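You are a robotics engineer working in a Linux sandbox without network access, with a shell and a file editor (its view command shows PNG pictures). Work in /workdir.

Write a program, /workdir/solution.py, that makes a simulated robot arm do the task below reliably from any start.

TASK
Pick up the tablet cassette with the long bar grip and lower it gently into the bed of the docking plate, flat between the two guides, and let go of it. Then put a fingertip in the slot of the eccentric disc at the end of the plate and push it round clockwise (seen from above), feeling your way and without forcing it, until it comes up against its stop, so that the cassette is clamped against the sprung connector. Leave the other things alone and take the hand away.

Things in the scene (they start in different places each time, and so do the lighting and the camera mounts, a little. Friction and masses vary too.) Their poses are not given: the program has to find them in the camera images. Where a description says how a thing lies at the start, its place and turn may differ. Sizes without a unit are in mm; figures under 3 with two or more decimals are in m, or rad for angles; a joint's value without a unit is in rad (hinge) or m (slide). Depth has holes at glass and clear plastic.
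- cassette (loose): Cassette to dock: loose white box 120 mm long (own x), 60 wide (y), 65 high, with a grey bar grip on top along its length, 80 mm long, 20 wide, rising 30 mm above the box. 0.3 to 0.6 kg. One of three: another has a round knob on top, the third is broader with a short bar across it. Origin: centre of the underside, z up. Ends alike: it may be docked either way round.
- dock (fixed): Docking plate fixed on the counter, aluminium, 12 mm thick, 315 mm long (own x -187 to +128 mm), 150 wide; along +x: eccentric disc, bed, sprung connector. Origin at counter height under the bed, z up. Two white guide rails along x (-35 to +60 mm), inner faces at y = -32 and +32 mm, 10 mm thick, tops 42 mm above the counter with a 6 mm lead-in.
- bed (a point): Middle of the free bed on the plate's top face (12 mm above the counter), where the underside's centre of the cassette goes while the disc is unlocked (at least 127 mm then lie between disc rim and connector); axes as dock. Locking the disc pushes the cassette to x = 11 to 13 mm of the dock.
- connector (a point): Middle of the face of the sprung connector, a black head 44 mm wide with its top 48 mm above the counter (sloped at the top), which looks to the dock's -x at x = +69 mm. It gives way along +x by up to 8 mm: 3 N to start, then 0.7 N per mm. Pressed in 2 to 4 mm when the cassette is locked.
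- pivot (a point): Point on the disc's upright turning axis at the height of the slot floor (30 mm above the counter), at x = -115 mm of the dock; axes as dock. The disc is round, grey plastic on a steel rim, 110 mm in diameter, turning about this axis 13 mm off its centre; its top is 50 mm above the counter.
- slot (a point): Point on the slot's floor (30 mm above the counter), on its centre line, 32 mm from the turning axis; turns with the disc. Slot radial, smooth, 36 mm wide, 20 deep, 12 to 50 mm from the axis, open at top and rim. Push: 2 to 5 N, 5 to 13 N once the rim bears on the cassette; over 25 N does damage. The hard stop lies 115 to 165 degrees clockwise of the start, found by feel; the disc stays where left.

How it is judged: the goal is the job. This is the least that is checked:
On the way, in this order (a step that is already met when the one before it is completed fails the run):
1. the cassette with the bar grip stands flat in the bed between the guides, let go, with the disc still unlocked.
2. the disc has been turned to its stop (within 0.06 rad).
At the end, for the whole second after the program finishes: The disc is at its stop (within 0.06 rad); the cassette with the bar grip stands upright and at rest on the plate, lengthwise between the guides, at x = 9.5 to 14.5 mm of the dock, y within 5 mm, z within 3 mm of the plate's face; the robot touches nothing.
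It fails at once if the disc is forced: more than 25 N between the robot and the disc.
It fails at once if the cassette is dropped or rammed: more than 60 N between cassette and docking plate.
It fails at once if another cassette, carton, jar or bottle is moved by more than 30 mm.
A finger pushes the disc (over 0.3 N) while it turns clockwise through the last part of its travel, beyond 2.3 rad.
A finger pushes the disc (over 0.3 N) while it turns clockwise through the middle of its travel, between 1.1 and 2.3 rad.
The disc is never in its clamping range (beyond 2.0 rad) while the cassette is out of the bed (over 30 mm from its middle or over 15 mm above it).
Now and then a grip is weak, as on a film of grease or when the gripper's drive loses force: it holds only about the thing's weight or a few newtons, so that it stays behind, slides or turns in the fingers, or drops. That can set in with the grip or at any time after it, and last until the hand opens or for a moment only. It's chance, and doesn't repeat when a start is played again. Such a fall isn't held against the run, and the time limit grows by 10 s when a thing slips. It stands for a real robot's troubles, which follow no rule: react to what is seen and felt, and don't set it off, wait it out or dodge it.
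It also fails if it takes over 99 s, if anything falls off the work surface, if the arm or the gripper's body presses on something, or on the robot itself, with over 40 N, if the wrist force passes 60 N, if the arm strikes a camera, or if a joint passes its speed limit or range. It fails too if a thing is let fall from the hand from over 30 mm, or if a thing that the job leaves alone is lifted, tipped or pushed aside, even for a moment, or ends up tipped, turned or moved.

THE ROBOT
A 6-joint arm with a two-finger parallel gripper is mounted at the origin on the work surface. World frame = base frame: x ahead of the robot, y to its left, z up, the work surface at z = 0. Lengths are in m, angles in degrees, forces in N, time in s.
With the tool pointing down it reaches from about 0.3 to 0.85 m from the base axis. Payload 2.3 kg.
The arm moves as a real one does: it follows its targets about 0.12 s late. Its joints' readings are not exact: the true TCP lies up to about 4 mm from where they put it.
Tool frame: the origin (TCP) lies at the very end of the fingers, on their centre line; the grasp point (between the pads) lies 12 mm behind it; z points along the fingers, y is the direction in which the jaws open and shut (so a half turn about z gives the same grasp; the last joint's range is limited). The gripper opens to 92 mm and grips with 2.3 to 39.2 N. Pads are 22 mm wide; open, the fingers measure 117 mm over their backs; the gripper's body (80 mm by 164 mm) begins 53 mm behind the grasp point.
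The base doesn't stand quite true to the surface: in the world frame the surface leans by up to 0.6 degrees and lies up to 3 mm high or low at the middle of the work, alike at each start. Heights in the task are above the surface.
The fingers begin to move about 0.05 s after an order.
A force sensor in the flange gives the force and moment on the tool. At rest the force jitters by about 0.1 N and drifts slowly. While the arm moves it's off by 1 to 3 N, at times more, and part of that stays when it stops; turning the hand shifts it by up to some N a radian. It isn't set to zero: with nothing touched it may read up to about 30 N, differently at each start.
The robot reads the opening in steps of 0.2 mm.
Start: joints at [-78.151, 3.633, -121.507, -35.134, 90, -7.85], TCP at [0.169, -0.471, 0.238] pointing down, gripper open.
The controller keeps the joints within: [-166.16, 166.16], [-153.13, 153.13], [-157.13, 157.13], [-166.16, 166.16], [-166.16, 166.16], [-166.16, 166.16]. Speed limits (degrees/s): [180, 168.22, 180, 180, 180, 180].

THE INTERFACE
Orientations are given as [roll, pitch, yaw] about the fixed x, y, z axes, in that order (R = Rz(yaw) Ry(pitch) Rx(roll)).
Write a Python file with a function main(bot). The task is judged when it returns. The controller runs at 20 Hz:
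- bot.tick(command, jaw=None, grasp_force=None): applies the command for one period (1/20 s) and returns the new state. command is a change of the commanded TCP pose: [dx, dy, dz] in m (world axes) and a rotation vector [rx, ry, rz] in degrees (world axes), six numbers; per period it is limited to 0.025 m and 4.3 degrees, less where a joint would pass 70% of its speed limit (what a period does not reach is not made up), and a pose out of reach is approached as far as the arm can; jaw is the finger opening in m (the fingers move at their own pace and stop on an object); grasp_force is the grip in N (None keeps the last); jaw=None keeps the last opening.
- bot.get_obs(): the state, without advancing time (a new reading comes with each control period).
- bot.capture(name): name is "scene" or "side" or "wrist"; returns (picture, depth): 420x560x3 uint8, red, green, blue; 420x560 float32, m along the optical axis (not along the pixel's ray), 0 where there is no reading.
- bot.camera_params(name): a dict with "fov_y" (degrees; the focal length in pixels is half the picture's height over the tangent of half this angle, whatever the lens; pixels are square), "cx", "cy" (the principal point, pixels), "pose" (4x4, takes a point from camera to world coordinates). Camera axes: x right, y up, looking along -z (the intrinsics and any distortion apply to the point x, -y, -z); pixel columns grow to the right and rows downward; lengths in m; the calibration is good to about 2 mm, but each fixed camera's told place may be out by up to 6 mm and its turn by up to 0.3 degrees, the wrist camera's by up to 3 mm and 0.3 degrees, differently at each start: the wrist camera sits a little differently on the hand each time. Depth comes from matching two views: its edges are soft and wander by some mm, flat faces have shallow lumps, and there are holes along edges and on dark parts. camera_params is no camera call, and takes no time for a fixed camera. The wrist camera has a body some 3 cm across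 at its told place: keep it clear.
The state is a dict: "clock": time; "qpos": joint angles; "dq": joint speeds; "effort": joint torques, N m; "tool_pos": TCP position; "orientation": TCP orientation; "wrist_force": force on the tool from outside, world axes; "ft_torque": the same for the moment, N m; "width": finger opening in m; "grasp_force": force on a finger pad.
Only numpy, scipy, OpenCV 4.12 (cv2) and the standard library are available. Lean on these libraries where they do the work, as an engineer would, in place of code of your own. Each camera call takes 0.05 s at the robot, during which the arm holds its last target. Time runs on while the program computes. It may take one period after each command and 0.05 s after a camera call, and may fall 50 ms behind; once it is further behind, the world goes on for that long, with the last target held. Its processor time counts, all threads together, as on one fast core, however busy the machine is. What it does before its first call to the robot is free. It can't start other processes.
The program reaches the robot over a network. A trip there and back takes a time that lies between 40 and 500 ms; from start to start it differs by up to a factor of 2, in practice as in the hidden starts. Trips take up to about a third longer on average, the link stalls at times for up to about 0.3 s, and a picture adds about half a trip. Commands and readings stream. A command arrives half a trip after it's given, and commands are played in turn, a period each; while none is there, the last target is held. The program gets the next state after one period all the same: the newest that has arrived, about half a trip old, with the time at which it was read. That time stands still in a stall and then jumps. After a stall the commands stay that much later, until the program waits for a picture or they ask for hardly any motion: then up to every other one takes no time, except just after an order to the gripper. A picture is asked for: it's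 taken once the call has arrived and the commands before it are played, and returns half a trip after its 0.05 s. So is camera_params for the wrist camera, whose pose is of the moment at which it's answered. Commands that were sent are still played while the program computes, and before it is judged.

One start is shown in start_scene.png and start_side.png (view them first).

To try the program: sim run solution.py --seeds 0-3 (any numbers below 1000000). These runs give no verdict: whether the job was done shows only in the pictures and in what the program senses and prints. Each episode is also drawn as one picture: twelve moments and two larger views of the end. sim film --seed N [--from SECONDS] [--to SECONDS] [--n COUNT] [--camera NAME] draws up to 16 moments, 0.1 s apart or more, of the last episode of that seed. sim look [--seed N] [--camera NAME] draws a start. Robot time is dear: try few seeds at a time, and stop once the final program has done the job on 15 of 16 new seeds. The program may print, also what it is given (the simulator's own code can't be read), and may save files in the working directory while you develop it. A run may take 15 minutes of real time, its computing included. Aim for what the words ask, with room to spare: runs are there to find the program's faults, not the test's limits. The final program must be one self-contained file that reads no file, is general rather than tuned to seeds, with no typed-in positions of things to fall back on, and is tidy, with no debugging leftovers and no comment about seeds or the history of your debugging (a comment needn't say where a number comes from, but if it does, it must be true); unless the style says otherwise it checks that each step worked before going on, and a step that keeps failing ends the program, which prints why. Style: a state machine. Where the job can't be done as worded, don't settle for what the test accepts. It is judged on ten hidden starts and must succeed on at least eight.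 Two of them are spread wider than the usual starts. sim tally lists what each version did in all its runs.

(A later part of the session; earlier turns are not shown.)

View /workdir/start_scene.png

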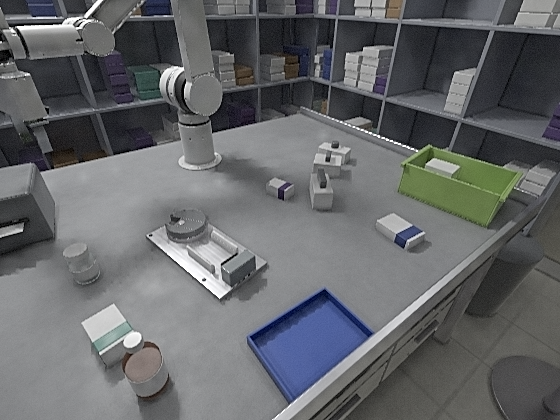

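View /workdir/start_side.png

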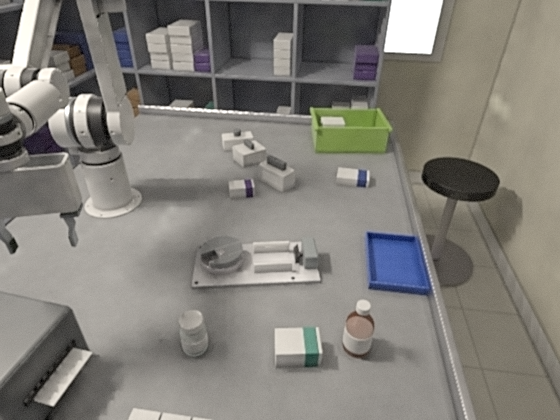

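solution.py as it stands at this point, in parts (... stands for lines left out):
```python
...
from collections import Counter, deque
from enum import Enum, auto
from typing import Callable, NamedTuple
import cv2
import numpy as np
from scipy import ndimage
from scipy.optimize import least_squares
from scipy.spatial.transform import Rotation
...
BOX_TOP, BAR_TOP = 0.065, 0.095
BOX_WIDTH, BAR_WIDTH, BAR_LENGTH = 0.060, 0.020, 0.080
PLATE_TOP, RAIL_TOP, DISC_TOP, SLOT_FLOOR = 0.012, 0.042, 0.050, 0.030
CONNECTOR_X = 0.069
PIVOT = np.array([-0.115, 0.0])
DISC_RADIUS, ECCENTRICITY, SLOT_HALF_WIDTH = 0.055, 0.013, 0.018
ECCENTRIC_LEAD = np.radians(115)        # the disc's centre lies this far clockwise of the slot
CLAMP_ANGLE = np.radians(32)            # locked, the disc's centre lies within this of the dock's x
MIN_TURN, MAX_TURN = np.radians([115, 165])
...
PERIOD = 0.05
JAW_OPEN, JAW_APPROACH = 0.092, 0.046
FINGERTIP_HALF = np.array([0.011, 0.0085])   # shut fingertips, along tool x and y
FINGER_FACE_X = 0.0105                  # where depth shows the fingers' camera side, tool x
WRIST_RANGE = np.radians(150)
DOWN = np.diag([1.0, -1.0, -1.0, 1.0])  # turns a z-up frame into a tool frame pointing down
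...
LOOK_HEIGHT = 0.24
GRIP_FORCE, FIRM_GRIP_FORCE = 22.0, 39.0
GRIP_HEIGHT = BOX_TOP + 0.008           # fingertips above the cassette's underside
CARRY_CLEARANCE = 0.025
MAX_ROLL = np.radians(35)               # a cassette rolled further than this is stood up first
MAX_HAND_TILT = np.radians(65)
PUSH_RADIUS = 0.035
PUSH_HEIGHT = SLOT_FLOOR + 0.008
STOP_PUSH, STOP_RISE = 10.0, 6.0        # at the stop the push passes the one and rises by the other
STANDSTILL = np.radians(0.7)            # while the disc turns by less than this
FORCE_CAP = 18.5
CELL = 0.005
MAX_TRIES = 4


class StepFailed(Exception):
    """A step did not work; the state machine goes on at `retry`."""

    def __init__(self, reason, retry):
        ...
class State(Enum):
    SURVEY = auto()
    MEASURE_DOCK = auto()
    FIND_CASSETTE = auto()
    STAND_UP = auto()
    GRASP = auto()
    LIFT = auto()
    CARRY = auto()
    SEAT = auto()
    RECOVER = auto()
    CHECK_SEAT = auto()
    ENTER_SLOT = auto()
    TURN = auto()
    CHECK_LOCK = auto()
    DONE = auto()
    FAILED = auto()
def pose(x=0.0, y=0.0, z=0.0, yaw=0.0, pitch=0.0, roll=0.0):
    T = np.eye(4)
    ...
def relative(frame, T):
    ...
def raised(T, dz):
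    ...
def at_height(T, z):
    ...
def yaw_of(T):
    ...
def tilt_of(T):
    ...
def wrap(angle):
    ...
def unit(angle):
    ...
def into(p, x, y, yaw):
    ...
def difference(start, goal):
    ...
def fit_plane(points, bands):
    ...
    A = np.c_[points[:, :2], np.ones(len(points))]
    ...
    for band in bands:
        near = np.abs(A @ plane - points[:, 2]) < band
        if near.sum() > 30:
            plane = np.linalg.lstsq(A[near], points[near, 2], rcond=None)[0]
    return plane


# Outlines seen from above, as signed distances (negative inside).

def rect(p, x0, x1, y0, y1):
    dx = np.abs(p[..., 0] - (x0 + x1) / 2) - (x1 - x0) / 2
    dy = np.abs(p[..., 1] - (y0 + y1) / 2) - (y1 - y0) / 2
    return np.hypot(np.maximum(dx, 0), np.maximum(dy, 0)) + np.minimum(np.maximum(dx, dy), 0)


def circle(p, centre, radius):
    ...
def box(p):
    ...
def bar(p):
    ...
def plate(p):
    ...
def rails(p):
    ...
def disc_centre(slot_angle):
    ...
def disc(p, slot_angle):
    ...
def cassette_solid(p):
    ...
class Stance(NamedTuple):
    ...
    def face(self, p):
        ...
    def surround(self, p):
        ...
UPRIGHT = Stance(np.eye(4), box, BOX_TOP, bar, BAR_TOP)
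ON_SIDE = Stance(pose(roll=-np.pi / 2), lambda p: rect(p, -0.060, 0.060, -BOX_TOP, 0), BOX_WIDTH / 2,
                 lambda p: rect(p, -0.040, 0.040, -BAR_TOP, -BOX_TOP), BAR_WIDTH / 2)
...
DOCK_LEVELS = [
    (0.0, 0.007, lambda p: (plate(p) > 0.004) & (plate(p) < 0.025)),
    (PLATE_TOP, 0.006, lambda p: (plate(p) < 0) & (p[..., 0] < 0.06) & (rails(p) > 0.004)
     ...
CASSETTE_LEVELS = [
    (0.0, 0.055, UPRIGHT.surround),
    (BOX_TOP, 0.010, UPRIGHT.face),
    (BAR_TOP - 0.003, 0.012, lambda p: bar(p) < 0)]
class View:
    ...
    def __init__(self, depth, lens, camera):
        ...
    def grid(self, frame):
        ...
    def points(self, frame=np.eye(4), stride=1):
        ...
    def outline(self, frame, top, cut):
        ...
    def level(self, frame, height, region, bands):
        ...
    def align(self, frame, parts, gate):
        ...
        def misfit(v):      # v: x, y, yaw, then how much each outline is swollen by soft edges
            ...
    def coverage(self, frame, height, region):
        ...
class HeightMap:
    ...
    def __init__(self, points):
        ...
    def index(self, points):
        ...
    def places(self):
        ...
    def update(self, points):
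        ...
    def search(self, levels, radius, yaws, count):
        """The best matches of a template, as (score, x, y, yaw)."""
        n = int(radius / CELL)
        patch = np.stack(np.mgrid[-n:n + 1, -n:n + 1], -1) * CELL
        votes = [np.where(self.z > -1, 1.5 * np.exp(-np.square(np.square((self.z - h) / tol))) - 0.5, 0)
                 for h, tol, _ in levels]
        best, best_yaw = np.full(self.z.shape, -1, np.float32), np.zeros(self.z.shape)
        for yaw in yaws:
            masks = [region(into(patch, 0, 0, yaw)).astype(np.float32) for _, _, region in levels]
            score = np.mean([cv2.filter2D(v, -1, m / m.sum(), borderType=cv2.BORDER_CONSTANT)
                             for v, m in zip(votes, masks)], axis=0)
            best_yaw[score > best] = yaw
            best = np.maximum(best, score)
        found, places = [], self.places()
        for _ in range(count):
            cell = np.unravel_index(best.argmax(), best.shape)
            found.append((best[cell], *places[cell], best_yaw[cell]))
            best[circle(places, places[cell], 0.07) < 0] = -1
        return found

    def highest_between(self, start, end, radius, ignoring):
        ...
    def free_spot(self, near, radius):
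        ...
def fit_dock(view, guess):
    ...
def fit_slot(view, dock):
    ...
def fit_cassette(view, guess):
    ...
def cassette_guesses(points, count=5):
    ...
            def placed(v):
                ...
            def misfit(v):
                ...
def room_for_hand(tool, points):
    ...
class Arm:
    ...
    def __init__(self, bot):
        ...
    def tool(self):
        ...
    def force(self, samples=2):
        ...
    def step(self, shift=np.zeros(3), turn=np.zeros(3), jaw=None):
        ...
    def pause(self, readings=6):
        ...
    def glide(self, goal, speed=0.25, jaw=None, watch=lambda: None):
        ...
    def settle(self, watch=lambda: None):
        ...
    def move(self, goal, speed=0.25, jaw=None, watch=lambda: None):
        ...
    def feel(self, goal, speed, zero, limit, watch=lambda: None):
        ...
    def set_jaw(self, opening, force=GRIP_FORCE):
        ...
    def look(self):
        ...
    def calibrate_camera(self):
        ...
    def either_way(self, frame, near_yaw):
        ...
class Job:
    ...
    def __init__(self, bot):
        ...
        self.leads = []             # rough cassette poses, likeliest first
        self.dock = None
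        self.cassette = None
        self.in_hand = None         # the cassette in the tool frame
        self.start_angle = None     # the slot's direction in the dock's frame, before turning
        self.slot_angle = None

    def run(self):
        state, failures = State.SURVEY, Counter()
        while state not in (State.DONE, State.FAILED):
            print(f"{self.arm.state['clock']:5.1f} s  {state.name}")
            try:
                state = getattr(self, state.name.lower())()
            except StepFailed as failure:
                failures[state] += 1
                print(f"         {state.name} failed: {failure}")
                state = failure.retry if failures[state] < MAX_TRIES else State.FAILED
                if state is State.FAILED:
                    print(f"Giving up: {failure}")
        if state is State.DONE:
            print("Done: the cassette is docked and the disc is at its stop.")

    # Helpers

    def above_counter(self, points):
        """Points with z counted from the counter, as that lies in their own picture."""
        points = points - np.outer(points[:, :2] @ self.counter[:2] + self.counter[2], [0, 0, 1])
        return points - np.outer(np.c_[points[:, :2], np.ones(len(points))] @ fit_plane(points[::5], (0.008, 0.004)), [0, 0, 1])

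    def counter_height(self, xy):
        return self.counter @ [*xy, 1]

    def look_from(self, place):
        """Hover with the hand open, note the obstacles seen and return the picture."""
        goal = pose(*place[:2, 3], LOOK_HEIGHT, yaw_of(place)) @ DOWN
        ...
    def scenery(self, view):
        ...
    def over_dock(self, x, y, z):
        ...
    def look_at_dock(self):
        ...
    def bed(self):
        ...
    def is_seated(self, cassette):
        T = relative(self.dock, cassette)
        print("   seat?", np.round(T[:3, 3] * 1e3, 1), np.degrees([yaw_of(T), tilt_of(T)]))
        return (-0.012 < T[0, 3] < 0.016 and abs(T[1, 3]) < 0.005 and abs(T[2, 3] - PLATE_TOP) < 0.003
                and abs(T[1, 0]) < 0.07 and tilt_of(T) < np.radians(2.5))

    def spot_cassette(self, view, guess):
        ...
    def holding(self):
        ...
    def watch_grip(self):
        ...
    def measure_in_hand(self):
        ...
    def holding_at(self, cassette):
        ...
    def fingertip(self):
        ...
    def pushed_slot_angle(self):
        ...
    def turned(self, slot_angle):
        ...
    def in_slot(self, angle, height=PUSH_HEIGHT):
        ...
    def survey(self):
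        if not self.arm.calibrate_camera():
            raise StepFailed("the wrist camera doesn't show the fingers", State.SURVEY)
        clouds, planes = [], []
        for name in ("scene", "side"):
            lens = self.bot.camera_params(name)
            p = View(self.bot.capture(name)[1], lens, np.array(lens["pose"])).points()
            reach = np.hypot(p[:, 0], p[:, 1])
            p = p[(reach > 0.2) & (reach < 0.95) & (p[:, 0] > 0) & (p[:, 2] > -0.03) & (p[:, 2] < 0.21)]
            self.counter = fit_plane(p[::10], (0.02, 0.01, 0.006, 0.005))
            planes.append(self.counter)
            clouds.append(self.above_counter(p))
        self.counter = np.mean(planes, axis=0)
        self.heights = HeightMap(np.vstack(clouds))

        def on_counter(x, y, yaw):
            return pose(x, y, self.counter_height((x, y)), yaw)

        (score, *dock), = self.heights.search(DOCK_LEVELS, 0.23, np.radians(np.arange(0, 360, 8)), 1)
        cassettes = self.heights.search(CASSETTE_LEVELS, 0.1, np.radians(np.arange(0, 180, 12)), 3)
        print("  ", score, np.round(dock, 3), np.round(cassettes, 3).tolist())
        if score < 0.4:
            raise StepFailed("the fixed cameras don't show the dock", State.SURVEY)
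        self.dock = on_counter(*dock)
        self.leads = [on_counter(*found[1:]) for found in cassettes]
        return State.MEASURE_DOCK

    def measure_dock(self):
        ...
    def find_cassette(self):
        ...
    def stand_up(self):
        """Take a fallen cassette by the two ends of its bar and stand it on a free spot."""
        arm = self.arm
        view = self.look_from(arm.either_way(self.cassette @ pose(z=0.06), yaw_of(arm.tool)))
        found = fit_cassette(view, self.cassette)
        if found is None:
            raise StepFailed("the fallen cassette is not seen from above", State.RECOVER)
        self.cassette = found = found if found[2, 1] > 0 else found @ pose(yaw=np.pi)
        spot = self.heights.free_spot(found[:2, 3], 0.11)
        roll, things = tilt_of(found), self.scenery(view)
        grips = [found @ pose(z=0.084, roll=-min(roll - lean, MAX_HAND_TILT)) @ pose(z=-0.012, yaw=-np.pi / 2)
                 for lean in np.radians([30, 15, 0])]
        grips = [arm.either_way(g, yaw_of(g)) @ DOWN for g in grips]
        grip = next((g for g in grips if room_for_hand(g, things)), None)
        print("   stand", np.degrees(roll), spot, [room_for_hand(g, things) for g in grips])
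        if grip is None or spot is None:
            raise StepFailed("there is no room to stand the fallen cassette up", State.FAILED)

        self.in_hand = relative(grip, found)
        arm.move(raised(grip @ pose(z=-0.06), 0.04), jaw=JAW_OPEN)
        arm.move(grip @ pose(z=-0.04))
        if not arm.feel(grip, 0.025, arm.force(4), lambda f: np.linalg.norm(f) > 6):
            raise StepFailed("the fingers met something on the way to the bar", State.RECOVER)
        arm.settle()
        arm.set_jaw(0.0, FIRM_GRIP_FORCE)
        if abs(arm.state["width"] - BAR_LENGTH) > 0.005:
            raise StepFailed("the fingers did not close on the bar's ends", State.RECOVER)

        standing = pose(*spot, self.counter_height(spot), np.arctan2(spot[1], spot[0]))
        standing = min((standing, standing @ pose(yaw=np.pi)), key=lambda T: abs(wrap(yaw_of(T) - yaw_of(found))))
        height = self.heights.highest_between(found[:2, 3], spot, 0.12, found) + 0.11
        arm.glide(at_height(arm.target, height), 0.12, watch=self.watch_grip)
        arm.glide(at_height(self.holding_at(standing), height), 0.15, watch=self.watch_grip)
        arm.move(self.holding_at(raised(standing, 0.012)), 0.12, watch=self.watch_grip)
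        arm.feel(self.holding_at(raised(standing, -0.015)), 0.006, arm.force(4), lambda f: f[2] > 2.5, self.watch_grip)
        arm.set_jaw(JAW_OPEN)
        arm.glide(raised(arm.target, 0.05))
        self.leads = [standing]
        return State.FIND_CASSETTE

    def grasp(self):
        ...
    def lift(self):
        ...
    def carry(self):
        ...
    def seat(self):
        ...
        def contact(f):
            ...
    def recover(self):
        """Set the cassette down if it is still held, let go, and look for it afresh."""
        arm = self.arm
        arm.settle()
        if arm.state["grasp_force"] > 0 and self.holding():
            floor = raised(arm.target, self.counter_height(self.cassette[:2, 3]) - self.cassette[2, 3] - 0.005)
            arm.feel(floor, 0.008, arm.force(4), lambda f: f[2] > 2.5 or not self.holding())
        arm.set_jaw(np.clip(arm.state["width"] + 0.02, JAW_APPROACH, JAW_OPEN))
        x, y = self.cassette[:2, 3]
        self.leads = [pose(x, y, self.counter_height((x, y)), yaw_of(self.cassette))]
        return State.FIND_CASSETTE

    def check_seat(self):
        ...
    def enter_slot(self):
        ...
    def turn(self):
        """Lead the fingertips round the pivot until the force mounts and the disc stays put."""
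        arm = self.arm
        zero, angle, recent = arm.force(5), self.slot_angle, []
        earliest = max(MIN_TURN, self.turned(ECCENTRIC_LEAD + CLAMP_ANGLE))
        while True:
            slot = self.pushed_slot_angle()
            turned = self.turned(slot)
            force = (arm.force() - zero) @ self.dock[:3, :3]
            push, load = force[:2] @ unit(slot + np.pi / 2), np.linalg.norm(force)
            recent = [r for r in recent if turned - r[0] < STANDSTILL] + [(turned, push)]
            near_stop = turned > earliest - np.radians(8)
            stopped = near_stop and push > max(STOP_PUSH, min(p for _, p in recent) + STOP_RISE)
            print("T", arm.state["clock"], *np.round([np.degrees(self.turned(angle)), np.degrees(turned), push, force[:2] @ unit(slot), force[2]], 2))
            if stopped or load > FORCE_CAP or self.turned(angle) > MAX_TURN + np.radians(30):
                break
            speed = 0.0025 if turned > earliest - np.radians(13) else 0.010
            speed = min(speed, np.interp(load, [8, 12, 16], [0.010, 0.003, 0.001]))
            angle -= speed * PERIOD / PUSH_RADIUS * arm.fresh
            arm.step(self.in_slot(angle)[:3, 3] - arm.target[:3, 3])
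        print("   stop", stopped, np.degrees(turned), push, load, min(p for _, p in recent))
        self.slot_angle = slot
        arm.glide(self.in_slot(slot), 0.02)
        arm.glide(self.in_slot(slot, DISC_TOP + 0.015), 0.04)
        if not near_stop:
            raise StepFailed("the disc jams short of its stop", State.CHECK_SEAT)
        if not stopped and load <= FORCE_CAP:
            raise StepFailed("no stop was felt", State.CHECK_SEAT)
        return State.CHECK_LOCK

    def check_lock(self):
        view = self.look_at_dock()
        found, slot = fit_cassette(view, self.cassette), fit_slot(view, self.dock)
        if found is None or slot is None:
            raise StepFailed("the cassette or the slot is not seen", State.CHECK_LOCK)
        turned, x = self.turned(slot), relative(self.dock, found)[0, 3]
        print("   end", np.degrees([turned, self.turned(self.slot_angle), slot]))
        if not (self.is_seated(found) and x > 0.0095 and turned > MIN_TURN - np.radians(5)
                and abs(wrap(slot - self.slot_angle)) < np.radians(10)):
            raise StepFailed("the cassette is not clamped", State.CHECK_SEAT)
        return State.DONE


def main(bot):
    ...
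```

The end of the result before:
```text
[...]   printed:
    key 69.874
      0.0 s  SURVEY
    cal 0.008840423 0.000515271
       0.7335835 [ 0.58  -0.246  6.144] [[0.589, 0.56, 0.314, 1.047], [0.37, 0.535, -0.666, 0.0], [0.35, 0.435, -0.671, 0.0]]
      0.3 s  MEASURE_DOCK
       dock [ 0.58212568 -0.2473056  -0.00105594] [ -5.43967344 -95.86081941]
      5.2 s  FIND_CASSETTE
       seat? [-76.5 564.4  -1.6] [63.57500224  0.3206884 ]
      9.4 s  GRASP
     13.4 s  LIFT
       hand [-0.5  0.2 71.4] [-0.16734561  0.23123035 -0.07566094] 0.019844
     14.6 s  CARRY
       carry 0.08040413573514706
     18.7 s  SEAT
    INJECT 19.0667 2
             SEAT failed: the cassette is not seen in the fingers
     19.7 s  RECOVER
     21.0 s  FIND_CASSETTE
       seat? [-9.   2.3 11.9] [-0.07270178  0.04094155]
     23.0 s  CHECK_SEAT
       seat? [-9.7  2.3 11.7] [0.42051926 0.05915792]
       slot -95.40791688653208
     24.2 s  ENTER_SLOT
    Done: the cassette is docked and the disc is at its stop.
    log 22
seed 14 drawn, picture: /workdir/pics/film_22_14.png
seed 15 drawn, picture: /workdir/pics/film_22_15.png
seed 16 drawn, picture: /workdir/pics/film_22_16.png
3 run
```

```bash
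cd /workdir; rmdir data/lock*; cat > t5.py <<'E'
import pickle,glob; import solution; from solution import *
src=open('solution.py').read().replace("""score = np.mean([cv2.filter2D(v, -1, m / m.sum(), borderType=cv2.BORDER_CONSTANT)
                             for v, m in zip(votes, masks)], axis=0)""","""sc = [cv2.filter2D(v, -1, m / m.sum(), borderType=cv2.BORDER_CONSTANT) for v, m in zip(votes, masks)]; score=(np.mean(sc,0)+np.min(sc,0))/2""")
ns={}; exec(src,ns); seen=set()
for f in sorted(glob.glob('data/r*.pkl')):
    D=pickle.load(open(f,'rb')); key=round(D['dock'][0,3],2),round(D['dock'][1,3],2)
    if key in seen: continue
    seen.add(key); J=Job.__new__(Job); cl=[]
    for n,im,d,o in D['pics'][1:3]:
        p=View(d,D['par'][n],D['par'][n]['pose']).points(); r=np.hypot(p[:,0],p[:,1]); p=p[(r>.2)&(r<.95)&(p[:,0]>0)&(p[:,2]>-.03)&(p[:,2]<.21)]
        J.counter=fit_plane(p[::10],(.02,.01,.006,.005)); cl.append(J.above_counter(p))
    H=ns['HeightMap'](np.vstack(cl))
    c=H.search(CASSETTE_LEVELS,.1,np.radians(np.arange(0,180,12)),3); d=H.search(DOCK_LEVELS,.23,np.radians(np.arange(0,360,8)),2)
    print(f,np.round([x[0] for x in c],2),np.round(c[0][1:3],2),np.round([x[0] for x in d],2))
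E
python3 t5.py; cat > t6.py <<'E'
import pickle,glob,numpy as np
for f in sorted(glob.glob('data/r*.pkl')):
    D=pickle.load(open(f,'rb')); T=D['ticks']; out=[]
    for v in (.035,.014,.003,.006):
        idx=[i for i,t in enumerate(T) if abs(t[0][2]+v*.05)<v*.003 and not np.any(t[0][3:])]
        runs=[r for r in np.split(idx,np.flatnonzero(np.diff(idx)>8)+1) if len(r)>9]
        for r in runs[:1]:
            F=np.array([t[2]['wrist_force'] for t in T]); i0=r[0] if v!=.006 else i0; z=F[i0-4:i0].mean(0); g=(F[r[0]:r[-1]]+F[r[0]+1:r[-1]+1])/2-z
            out.append((v,round(float(np.linalg.norm(g,axis=1).max()),1),round(float(g[:,2].max()),1)))
    print(f,out)
E
python3 t6.py
```

```text
data/r10.pkl [0.44 0.13 0.07] [0.35 0.33] [0.58 0.19]
data/r11.pkl [0.76 0.18 0.16] [0.56 0.29] [0.61 0.15]
data/r12.pkl [0.6  0.07 0.07] [0.52 0.28] [0.58 0.18]
data/r13.pkl [0.63 0.07 0.07] [0.59 0.16] [0.6  0.17]
data/r14.pkl [0.63 0.15 0.07] [0.42 0.23] [0.61 0.16]
data/r17.pkl [0.51 0.22 0.07] [0.32 0.28] [0.63 0.18]
data/r2.pkl [0.66 0.07 0.07] [0.48 0.07] [0.61 0.17]
data/r22.pkl [0.56 0.19 0.17] [0.56 0.31] [0.62 0.23]
data/r23.pkl [0.77 0.08 0.07] [0.41 0.11] [0.65 0.18]
data/r24.pkl [0.62 0.15 0.07] [0.4  0.28] [0.61 0.13]
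data/r3.pkl [0.66 0.13 0.07] [0.55 0.23] [0.6  0.15]
data/r4.pkl [0.7  0.09 0.07] [0.62 0.34] [0.62 0.18]
data/r5.pkl [0.58 0.07 0.07] [0.38 0.27] [0.66 0.16]
data/r6.pkl [0.62 0.19 0.17] [0.61 0.23] [0.69 0.19]
data/r7.pkl [0.7  0.22 0.09] [0.41 0.14] [0.65 0.17]
data/r8.pkl [0.57 0.25 0.08] [0.54 0.38] [0.63 0.17]
data/r10.pkl [(0.035, 1.7, 0.0)]
data/r11.pkl [(0.035, 0.8, 0.4)]
data/r12.pkl [(0.035, 1.2, 0.5), (0.014, 1.0, 0.2)]
data/r13.pkl [(0.035, 1.0, 1.0)]
data/r14.pkl [(0.035, 0.7, 0.3)]
data/r15.pkl [(0.035, 1.2, 0.0)]
data/r16.pkl [(0.035, 1.0, 0.3), (0.014, 1.5, 0.9), (0.006, 5.1, 2.1)]
data/r17.pkl [(0.035, 1.1, 1.0), (0.014, 0.9, 0.2), (0.006, 5.5, 2.9)]
data/r18.pkl [(0.035, 0.8, 0.4), (0.014, 0.7, 0.6), (0.006, 4.0, 3.1)]
data/r2.pkl [(0.035, 0.8, 0.6), (0.014, 0.8, 0.6), (0.003, 0.8, 0.3), (0.006, 0.7, 0.3)]
data/r22.pkl [(0.035, 1.2, 0.9)]
data/r23.pkl [(0.035, 1.5, 0.8), (0.014, 0.7, 0.4)]
data/r24.pkl [(0.035, 1.0, 0.9), (0.014, 8.3, 7.9)]
data/r3.pkl [(0.035, 1.0, 0.5), (0.014, 1.0, 0.7), (0.003, 1.2, 1.1), (0.006, 1.2, 1.1)]
data/r4.pkl [(0.035, 0.8, 0.7), (0.014, 1.2, 1.1), (0.003, 1.0, 0.7), (0.006, 0.9, 0.3)]
data/r5.pkl [(0.035, 1.4, 0.7), (0.014, 0.8, 0.4), (0.003, 1.0, 0.6), (0.006, 0.8, 0.5)]
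data/r6.pkl [(0.035, 1.1, -0.0), (0.014, 1.0, 0.6), (0.003, 1.1, 0.2), (0.006, 0.7, 0.3)]
data/r7.pkl [(0.035, 1.0, 0.5), (0.014, 1.1, 0.4), (0.003, 1.1, 0.7), (0.006, 0.9, 0.6)]
data/r8.pkl [(0.035, 0.9, 0.4), (0.014, 1.1, 0.8), (0.003, 0.9, 0.6), (0.006, 0.5, 0.3)]
data/r9.pkl [(0.035, 1.1, 0.9)]
```

```bash
cd /workdir; python3 - <<'E'
import re
s=open('solution.py').read()
def rep(a,b,new):
    global s
    i=s.index(a); j=s.index(b,i); s=s[:i]+new+s[j:]
def sub(a,b):
    global s
    assert s.count(a)==1,a; s=s.replace(a,b)
s=re.sub(r'^ *print\("(  |cal|T").*\n','',s,flags=re.M)
rep("            score = np.mean([cv2.filter2D","            best_yaw[","""            scores = [cv2.filter2D(v, -1, m / m.sum(), borderType=cv2.BORDER_CONSTANT) for v, m in zip(votes, masks)]
            score = (np.mean(scores, axis=0) + np.min(scores, axis=0)) / 2
""")
sub("if score < 0.4:","if score < 0.3:")
sub("MAX_TRIES = 4","MAX_VISITS = 5                          # of any one state")
rep("    def run(self):","    # Helpers",'''    def run(self):
        state, visits, trouble = State.SURVEY, Counter(), None
        while state not in (State.DONE, State.FAILED):
            visits[state] += 1
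            if visits[state] > MAX_VISITS:
                trouble = f"{state.name} was tried {MAX_VISITS} times; last trouble: {trouble}"
                state = State.FAILED
                continue
            print(f"{self.arm.state['clock']:5.1f} s  {state.name}")
            try:
                state = getattr(self, state.name.lower())()
            except StepFailed as failure:
                print(f"         {state.name} failed: {failure}")
                state, trouble = failure.retry, failure
        print("Done: the cassette is docked and clamped." if state is State.DONE else f"Giving up: {trouble}")

''')
sub("abs(T[2, 3] - PLATE_TOP) < 0.003","abs(T[2, 3] - PLATE_TOP) < 0.004")
sub("np.radians(2.5))","np.radians(3))")
rep("        points = points - np.outer(points[:, :2] @ self.counter","    def counter_height",'''        levelled = points.copy()
        levelled[:, 2] -= plane_height(self.counter, points)
        levelled[:, 2] -= plane_height(fit_plane(levelled[::5], (0.008, 0.004)), points)
        return levelled

''')
sub("        return self.counter @ [*xy, 1]\n","""        return plane_height(self.counter, np.asarray(xy))

    def on_counter(self, x, y, yaw):
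        return pose(x, y, self.counter_height((x, y)), yaw)
""")
sub('''

# Outlines seen from above''','''

def plane_height(plane, p):
    return p[..., :2] @ plane[:2] + plane[2]


# Outlines seen from above''')
sub('''
        def on_counter(x, y, yaw):
            return pose(x, y, self.counter_height((x, y)), yaw)

''','')
sub("self.dock = on_counter","self.dock = self.on_counter")
sub("[on_counter(*found","[self.on_counter(*found")
sub("""        x, y = self.cassette[:2, 3]
        self.leads = [pose(x, y, self.counter_height((x, y)), yaw_of(self.cassette))]
""","""        self.leads = [self.on_counter(*self.cassette[:2, 3], yaw_of(self.cassette))]
""")
sub("pose(*spot, self.counter_height(spot), np.arctan2(spot[1], spot[0]))","self.on_counter(*spot, np.arctan2(spot[1], spot[0]))")
sub("""            raise StepFailed("the cassette is not clamped", State.CHECK_SEAT)
""","""            raise StepFailed("the cassette is not clamped", State.CHECK_SEAT)
        print(f"         seen: disc turned by {np.degrees(turned):.0f} degrees, cassette at x = {x * 1000:.1f} mm")
""")
sub("""            raise StepFailed("no stop was felt", State.CHECK_SEAT)
""","""            raise StepFailed("no stop was felt", State.CHECK_SEAT)
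        print(f"         felt: stop after {np.degrees(turned):.0f} degrees, at {push:.1f} N")
""")
open('solution.py','w').write(s)
E
grep -n 'print(' solution.py; awk 'length>120{print FILENAME": "FNR}' solution.py; sed -n '/^class Job/,$p' solution.py; sed -n 1,60p solution.py
```

```text
561:            print(f"{self.arm.state['clock']:5.1f} s  {state.name}")
565:                print(f"         {state.name} failed: {failure}")
567:        print("Done: the cassette is docked and clamped." if state is State.DONE else f"Giving up: {trouble}")
875:        print(f"         felt: stop after {np.degrees(turned):.0f} degrees, at {push:.1f} N")
887:        print(f"         seen: disc turned by {np.degrees(turned):.0f} degrees, cassette at x = {x * 1000:.1f} mm")
solution.py: 332
class Job:
    """One method per state; each returns the next state or raises StepFailed."""

    def __init__(self, bot):
        self.bot = bot
        self.arm = Arm(bot)
        self.counter = None         # the counter's plane
        self.heights = None
        self.leads = []             # rough cassette poses, likeliest first
        self.dock = None
        self.cassette = None
        self.in_hand = None         # the cassette in the tool frame
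        self.start_angle = None     # the slot's direction in the dock's frame, before turning
        self.slot_angle = None

    def run(self):
        state, visits, trouble = State.SURVEY, Counter(), None
        while state not in (State.DONE, State.FAILED):
            visits[state] += 1
            if visits[state] > MAX_VISITS:
                trouble = f"{state.name} was tried {MAX_VISITS} times; last trouble: {trouble}"
                state = State.FAILED
                continue
            print(f"{self.arm.state['clock']:5.1f} s  {state.name}")
            try:
                state = getattr(self, state.name.lower())()
            except StepFailed as failure:
                print(f"         {state.name} failed: {failure}")
                state, trouble = failure.retry, failure
        print("Done: the cassette is docked and clamped." if state is State.DONE else f"Giving up: {trouble}")

    # Helpers

    def above_counter(self, points):
        """Points with z counted from the counter, as that lies in their own picture."""
        levelled = points.copy()
        levelled[:, 2] -= plane_height(self.counter, points)
        levelled[:, 2] -= plane_height(fit_plane(levelled[::5], (0.008, 0.004)), points)
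        return levelled

    def counter_height(self, xy):
        return plane_height(self.counter, np.asarray(xy))

    def on_counter(self, x, y, yaw):
        return pose(x, y, self.counter_height((x, y)), yaw)

    def look_from(self, place):
        """Hover with the hand open, note the obstacles seen and return the picture."""
        goal = pose(*place[:2, 3], LOOK_HEIGHT, yaw_of(place)) @ DOWN
        if self.arm.target[2, 3] < 0.16:
            self.arm.glide(at_height(self.arm.target, 0.17))
        self.arm.move(goal, 0.3, JAW_OPEN)
        view = self.arm.look()
        self.heights.update(self.above_counter(self.scenery(view)))
        return view

    def scenery(self, view):
        """A wrist picture's points without the hand."""
        grid = view.grid(np.eye(4))
        hand = ndimage.maximum_filter(grid[..., 2] > self.arm.tool[2, 3] - 0.03, 21)
        return grid[::2, ::2][(view.valid & ~hand)[::2, ::2]]

    def over_dock(self, x, y, z):
        """An upright frame at a point of the dock, turned as the hand is while it works there."""
        T = pose(*(self.dock @ [x, y, z, 1])[:3], yaw_of(self.dock))
        return self.arm.either_way(T, np.arctan2(self.dock[1, 3], self.dock[0, 3]))

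    def look_at_dock(self):
        return self.look_from(self.over_dock(-0.02, 0, 0))

    def bed(self):
        """Where the cassette goes: midway between the disc's rim and the connector."""
        rim = disc_centre(self.start_angle)[0] + DISC_RADIUS
        return self.over_dock((rim + CONNECTOR_X) / 2, 0, PLATE_TOP)

    def is_seated(self, cassette):
        T = relative(self.dock, cassette)
        return (-0.012 < T[0, 3] < 0.016 and abs(T[1, 3]) < 0.005 and abs(T[2, 3] - PLATE_TOP) < 0.004
                and abs(T[1, 0]) < 0.07 and tilt_of(T) < np.radians(3))

    def spot_cassette(self, view, guess):
        """The cassette's pose in a picture: near the guess if it is there, else anywhere."""
        found = fit_cassette(view, guess)
        if found is None:
            guesses = cassette_guesses(self.above_counter(self.scenery(view)))
            others = (raised(g, self.counter_height(g[:2, 3])) for g in guesses)
            found = next((f for f in (fit_cassette(view, g) for g in others) if f is not None), None)
        return found

    def holding(self):
        return self.arm.state["width"] > BAR_WIDTH - 0.005

    def watch_grip(self):
        if not self.holding():
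            self.cassette = self.arm.tool @ self.in_hand
            raise StepFailed("the cassette has left the fingers", State.RECOVER)

    def measure_in_hand(self):
        """See how the cassette sits in the fingers now."""
        view = self.arm.look()
        self.cassette = self.arm.tool @ self.in_hand
        for slide, pitch in ((0, 0), (0.012, 0), (0.006, 0.3), (0.006, -0.3)):
            guess = self.cassette @ pose(z=BAR_TOP - 0.01 - slide, pitch=pitch) @ pose(z=0.01 - BAR_TOP)
            found = fit_cassette(view, guess)
            if found is not None and (relative(found, self.arm.tool)[2, 3] < BAR_TOP):
                self.cassette, self.in_hand = found, relative(self.arm.tool, found)
                return
        raise StepFailed("the cassette is not seen in the fingers", State.RECOVER)

    def holding_at(self, cassette):
        """The tool pose that puts the held cassette at the given pose."""
        return cassette @ np.linalg.inv(self.in_hand)

    def fingertip(self):
        return relative(self.dock, self.arm.tool)[:2, 3] - PIVOT

    def pushed_slot_angle(self):
        """The slot's direction while the fingertips lie against its clockwise wall."""
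        tip = self.fingertip()
        angle = bearing = np.arctan2(tip[1], tip[0])
        for _ in range(3):
            play = SLOT_HALF_WIDTH - FINGERTIP_HALF @ np.abs(unit(angle)[::-1])
            angle = bearing + np.arcsin(play / np.linalg.norm(tip))
        return angle

    def turned(self, slot_angle):
        return wrap(self.start_angle - slot_angle - np.pi / 2) + np.pi / 2

    def in_slot(self, angle, height=PUSH_HEIGHT):
        return self.over_dock(*(PIVOT + PUSH_RADIUS * unit(angle)), height) @ DOWN

    # States

    def survey(self):
        if not self.arm.calibrate_camera():
            raise StepFailed("the wrist camera doesn't show the fingers", State.SURVEY)
        clouds, planes = [], []
        for name in ("scene", "side"):
            lens = self.bot.camera_params(name)
            p = View(self.bot.capture(name)[1], lens, np.array(lens["pose"])).points()
            reach = np.hypot(p[:, 0], p[:, 1])
            p = p[(reach > 0.2) & (reach < 0.95) & (p[:, 0] > 0) & (p[:, 2] > -0.03) & (p[:, 2] < 0.21)]
            self.counter = fit_plane(p[::10], (0.02, 0.01, 0.006, 0.005))
            planes.append(self.counter)
            clouds.append(self.above_counter(p))
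        self.counter = np.mean(planes, axis=0)
        self.heights = HeightMap(np.vstack(clouds))
        (score, *dock), = self.heights.search(DOCK_LEVELS, 0.23, np.radians(np.arange(0, 360, 8)), 1)
        cassettes = self.heights.search(CASSETTE_LEVELS, 0.1, np.radians(np.arange(0, 180, 12)), 3)
        if score < 0.3:
            raise StepFailed("the fixed cameras don't show the dock", State.SURVEY)
        self.dock = self.on_counter(*dock)
        self.leads = [self.on_counter(*found[1:]) for found in cassettes]
        return State.MEASURE_DOCK

    def measure_dock(self):
        view = self.look_at_dock()
        dock = fit_dock(view, self.dock)
        if dock is None:
            raise StepFailed("the wrist camera doesn't show the dock", State.MEASURE_DOCK)
        self.dock = dock
        self.start_angle = fit_slot(view, dock)
        if self.start_angle is None:
            raise StepFailed("the slot is not seen", State.MEASURE_DOCK)
        return State.FIND_CASSETTE

    def find_cassette(self):
        lead = self.leads[0]
        view = self.look_from(self.arm.either_way(lead, yaw_of(self.bed())))
        found = self.spot_cassette(view, lead)
        if found is None:
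            self.leads = self.leads[1:] + [lead]
            raise StepFailed("the cassette with the bar grip is not seen", State.FIND_CASSETTE)
        self.cassette = found
        if self.is_seated(found):
            return State.CHECK_SEAT
        return State.GRASP if abs(found[2, 1]) < np.sin(MAX_ROLL) else State.STAND_UP

    def stand_up(self):
        """Take a fallen cassette by the two ends of its bar and stand it on a free spot."""
        arm = self.arm
        view = self.look_from(arm.either_way(self.cassette @ pose(z=0.06), yaw_of(arm.tool)))
        found = fit_cassette(view, self.cassette)
        if found is None:
            raise StepFailed("the fallen cassette is not seen from above", State.RECOVER)
        self.cassette = found = found if found[2, 1] > 0 else found @ pose(yaw=np.pi)
        spot = self.heights.free_spot(found[:2, 3], 0.11)
        roll, things = tilt_of(found), self.scenery(view)
        grips = [found @ pose(z=0.084, roll=-min(roll - lean, MAX_HAND_TILT)) @ pose(z=-0.012, yaw=-np.pi / 2)
                 for lean in np.radians([30, 15, 0])]
        grips = [arm.either_way(g, yaw_of(g)) @ DOWN for g in grips]
        grip = next((g for g in grips if room_for_hand(g, things)), None)
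        if grip is None or spot is None:
            raise StepFailed("there is no room to stand the fallen cassette up", State.FAILED)

        self.in_hand = relative(grip, found)
        arm.move(raised(grip @ pose(z=-0.06), 0.04), jaw=JAW_OPEN)
        arm.move(grip @ pose(z=-0.04))
        if not arm.feel(grip, 0.025, arm.force(4), lambda f: np.linalg.norm(f) > 6):
            raise StepFailed("the fingers met something on the way to the bar", State.RECOVER)
        arm.settle()
        arm.set_jaw(0.0, FIRM_GRIP_FORCE)
        if abs(arm.state["width"] - BAR_LENGTH) > 0.005:
            raise StepFailed("the fingers did not close on the bar's ends", State.RECOVER)

        standing = self.on_counter(*spot, np.arctan2(spot[1], spot[0]))
        standing = min((standing, standing @ pose(yaw=np.pi)), key=lambda T: abs(wrap(yaw_of(T) - yaw_of(found))))
        height = self.heights.highest_between(found[:2, 3], spot, 0.12, found) + 0.11
        arm.glide(at_height(arm.target, height), 0.12, watch=self.watch_grip)
        arm.glide(at_height(self.holding_at(standing), height), 0.15, watch=self.watch_grip)
        arm.move(self.holding_at(raised(standing, 0.012)), 0.12, watch=self.watch_grip)
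        arm.feel(self.holding_at(raised(standing, -0.015)), 0.006, arm.force(4), lambda f: f[2] > 2.5, self.watch_grip)
        arm.set_jaw(JAW_OPEN)
        arm.glide(raised(arm.target, 0.05))
        self.leads = [standing]
        return State.FIND_CASSETTE

    def grasp(self):
        arm = self.arm
        self.cassette = arm.either_way(self.cassette, yaw_of(arm.tool))
        self.in_hand = np.linalg.inv(pose(z=GRIP_HEIGHT) @ DOWN)
        arm.move(self.holding_at(self.cassette @ pose(z=0.05)), jaw=JAW_OPEN)
        found = fit_cassette(arm.look(), self.cassette)
        if found is None:
            raise StepFailed("the cassette is not seen from close by", State.RECOVER)
        self.cassette = found
        zero = arm.force(4)
        arm.glide(self.holding_at(found @ pose(z=0.028)), jaw=JAW_APPROACH)
        if not arm.feel(self.holding_at(found), 0.035, zero, lambda f: np.linalg.norm(f) > 6):
            raise StepFailed("the fingers met something on the way down", State.RECOVER)
        arm.settle()
        arm.set_jaw(0.0)
        if abs(arm.state["width"] - BAR_WIDTH) > 0.004:
            raise StepFailed("the fingers did not close on the bar", State.RECOVER)
        return State.LIFT

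    def lift(self):
        arm, gripped = self.arm, self.in_hand
        arm.move(raised(arm.target, 0.02), watch=self.watch_grip)
        self.measure_in_hand()
        shift, turn = difference(gripped, self.in_hand)
        if shift[2] > 0.006 or np.linalg.norm(turn) > np.radians(6):
            raise StepFailed("the cassette slips in the fingers", State.RECOVER)
        return State.CARRY

    def carry(self):
        arm, bed = self.arm, self.bed()
        start = self.cassette[:2, 3]
        obstacle = max(self.heights.highest_between(start, bed[:2, 3], 0.08, self.cassette), DISC_TOP)
        height = max(obstacle + self.counter_height(bed[:2, 3]) + CARRY_CLEARANCE, self.cassette[2, 3])
        height += 0.06 * np.sin(tilt_of(self.cassette))
        arm.glide(self.holding_at(at_height(self.cassette, height)), watch=self.watch_grip)
        arm.glide(self.holding_at(at_height(bed, height)), 0.18, watch=self.watch_grip)
        return State.SEAT

    def seat(self):
        arm, bed = self.arm, self.bed()
        entry = raised(bed, DISC_TOP - PLATE_TOP + 0.008)
        arm.move(self.holding_at(raised(entry, 0.012)), 0.1, watch=self.watch_grip)
        self.measure_in_hand()
        arm.move(self.holding_at(entry), 0.05, watch=self.watch_grip)
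        zero = arm.force(4)

        def contact(f):
            return f[2] > 3 or np.linalg.norm(f) > 10

        if arm.feel(self.holding_at(raised(bed, 0.004)), 0.014, zero, contact, self.watch_grip):
            arm.feel(self.holding_at(raised(bed, -0.004)), 0.002, zero, contact, self.watch_grip)
        arm.pause(3)
        self.measure_in_hand()
        if not self.is_seated(self.cassette):
            arm.glide(raised(arm.target, entry[2, 3] + 0.012 - self.cassette[2, 3]), 0.05, watch=self.watch_grip)
            raise StepFailed("the cassette did not go down flat into the bed", State.SEAT)
        arm.set_jaw(JAW_APPROACH)
        return State.CHECK_SEAT

    def recover(self):
        """Set the cassette down if it is still held, let go, and look for it afresh."""
        arm = self.arm
        arm.settle()
        if arm.state["grasp_force"] > 0 and self.holding():
            floor = raised(arm.target, self.counter_height(self.cassette[:2, 3]) - self.cassette[2, 3] - 0.005)
            arm.feel(floor, 0.008, arm.force(4), lambda f: f[2] > 2.5 or not self.holding())
        arm.set_jaw(np.clip(arm.state["width"] + 0.02, JAW_APPROACH, JAW_OPEN))
        self.leads = [self.on_counter(*self.cassette[:2, 3], yaw_of(self.cassette))]
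        return State.FIND_CASSETTE

    def check_seat(self):
        view = self.look_at_dock()
        found = fit_cassette(view, self.cassette)
        if found is None or not self.is_seated(found):
            raise StepFailed("the cassette does not stand in the bed", State.RECOVER)
        self.cassette = found
        self.slot_angle = fit_slot(view, self.dock)
        if self.slot_angle is None:
            raise StepFailed("the slot is not seen", State.CHECK_SEAT)
        return State.ENTER_SLOT

    def enter_slot(self):
        arm = self.arm
        arm.glide(self.in_slot(self.slot_angle, 0.13), jaw=0.0)
        arm.move(self.in_slot(self.slot_angle, DISC_TOP + 0.012), 0.12)
        arm.move(self.in_slot(self.slot_angle, DISC_TOP + 0.006))
        zero = arm.force(4)
        for height, speed in ((DISC_TOP - 0.005, 0.003), (PUSH_HEIGHT, 0.006)):
            if not arm.feel(self.in_slot(self.slot_angle, height), speed, zero, lambda f: np.linalg.norm(f) > 3.5):
                arm.glide(self.in_slot(self.slot_angle, DISC_TOP + 0.015))
                raise StepFailed("the fingertips missed the slot", State.CHECK_SEAT)
        arm.pause(8)
        return State.TURN

    def turn(self):
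        """Lead the fingertips round the pivot until the force mounts and the disc stays put."""
        arm = self.arm
        zero, angle, recent = arm.force(5), self.slot_angle, []
        earliest = max(MIN_TURN, self.turned(ECCENTRIC_LEAD + CLAMP_ANGLE))
        while True:
            slot = self.pushed_slot_angle()
            turned = self.turned(slot)
            force = (arm.force() - zero) @ self.dock[:3, :3]
            push, load = force[:2] @ unit(slot + np.pi / 2), np.linalg.norm(force)
            recent = [r for r in recent if turned - r[0] < STANDSTILL] + [(turned, push)]
            near_stop = turned > earliest - np.radians(8)
            stopped = near_stop and push > max(STOP_PUSH, min(p for _, p in recent) + STOP_RISE)
            if stopped or load > FORCE_CAP or self.turned(angle) > MAX_TURN + np.radians(30):
                break
            speed = 0.0025 if turned > earliest - np.radians(13) else 0.010
            speed = min(speed, np.interp(load, [8, 12, 16], [0.010, 0.003, 0.001]))
            angle -= speed * PERIOD / PUSH_RADIUS * arm.fresh
            arm.step(self.in_slot(angle)[:3, 3] - arm.target[:3, 3])
        self.slot_angle = slot
        arm.glide(self.in_slot(slot), 0.02)
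        arm.glide(self.in_slot(slot, DISC_TOP + 0.015), 0.04)
        if not near_stop:
            raise StepFailed("the disc jams short of its stop", State.CHECK_SEAT)
        if not stopped and load <= FORCE_CAP:
            raise StepFailed("no stop was felt", State.CHECK_SEAT)
        print(f"         felt: stop after {np.degrees(turned):.0f} degrees, at {push:.1f} N")
        return State.CHECK_LOCK

    def check_lock(self):
        view = self.look_at_dock()
        found, slot = fit_cassette(view, self.cassette), fit_slot(view, self.dock)
        if found is None or slot is None:
            raise StepFailed("the cassette or the slot is not seen", State.CHECK_LOCK)
        turned, x = self.turned(slot), relative(self.dock, found)[0, 3]
        if not (self.is_seated(found) and x > 0.0095 and turned > MIN_TURN - np.radians(5)
                and abs(wrap(slot - self.slot_angle)) < np.radians(10)):
            raise StepFailed("the cassette is not clamped", State.CHECK_SEAT)
        print(f"         seen: disc turned by {np.degrees(turned):.0f} degrees, cassette at x = {x * 1000:.1f} mm")
        return State.DONE


def main(bot):
    Job(bot).run()
"""Dock the bar-grip cassette and clamp it with the eccentric disc.

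The fixed cameras give rough places and a map of obstacles, the wrist camera's depth gives
exact poses, and contacts are found with the wrist force sensor. Units are m, rad, N and s.
Poses are 4x4 matrices in the world frame unless a name says otherwise.
"""
from collections import Counter, deque
from enum import Enum, auto
from typing import Callable, NamedTuple

import cv2
import numpy as np
from scipy import ndimage
from scipy.optimize import least_squares
from scipy.spatial.transform import Rotation

# The things, in their own frames.
BOX_TOP, BAR_TOP = 0.065, 0.095
BOX_WIDTH, BAR_WIDTH, BAR_LENGTH = 0.060, 0.020, 0.080
PLATE_TOP, RAIL_TOP, DISC_TOP, SLOT_FLOOR = 0.012, 0.042, 0.050, 0.030
CONNECTOR_X = 0.069
PIVOT = np.array([-0.115, 0.0])
DISC_RADIUS, ECCENTRICITY, SLOT_HALF_WIDTH = 0.055, 0.013, 0.018
ECCENTRIC_LEAD = np.radians(115)        # the disc's centre lies this far clockwise of the slot
CLAMP_ANGLE = np.radians(32)            # locked, the disc's centre lies within this of the dock's x
MIN_TURN, MAX_TURN = np.radians([115, 165])

# The hand.
PERIOD = 0.05
JAW_OPEN, JAW_APPROACH = 0.092, 0.046
FINGERTIP_HALF = np.array([0.011, 0.0085])   # shut fingertips, along tool x and y
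FINGER_FACE_X = 0.0105                  # where depth shows the fingers' camera side, tool x
WRIST_RANGE = np.radians(150)
DOWN = np.diag([1.0, -1.0, -1.0, 1.0])  # turns a z-up frame into a tool frame pointing down

# How the job is done.
LOOK_HEIGHT = 0.24
GRIP_FORCE, FIRM_GRIP_FORCE = 22.0, 39.0
GRIP_HEIGHT = BOX_TOP + 0.008           # fingertips above the cassette's underside
CARRY_CLEARANCE = 0.025
MAX_ROLL = np.radians(35)               # a cassette rolled further than this is stood up first
MAX_HAND_TILT = np.radians(65)
PUSH_RADIUS = 0.035
PUSH_HEIGHT = SLOT_FLOOR + 0.008
STOP_PUSH, STOP_RISE = 10.0, 6.0        # at the stop the push passes the one and rises by the other
STANDSTILL = np.radians(0.7)            # while the disc turns by less than this
FORCE_CAP = 18.5
CELL = 0.005
MAX_VISITS = 5                          # of any one state


class StepFailed(Exception):
    """A step did not work; the state machine goes on at `retry`."""

    def __init__(self, reason, retry):
        super().__init__(reason)
        self.retry = retry


class State(Enum):
```

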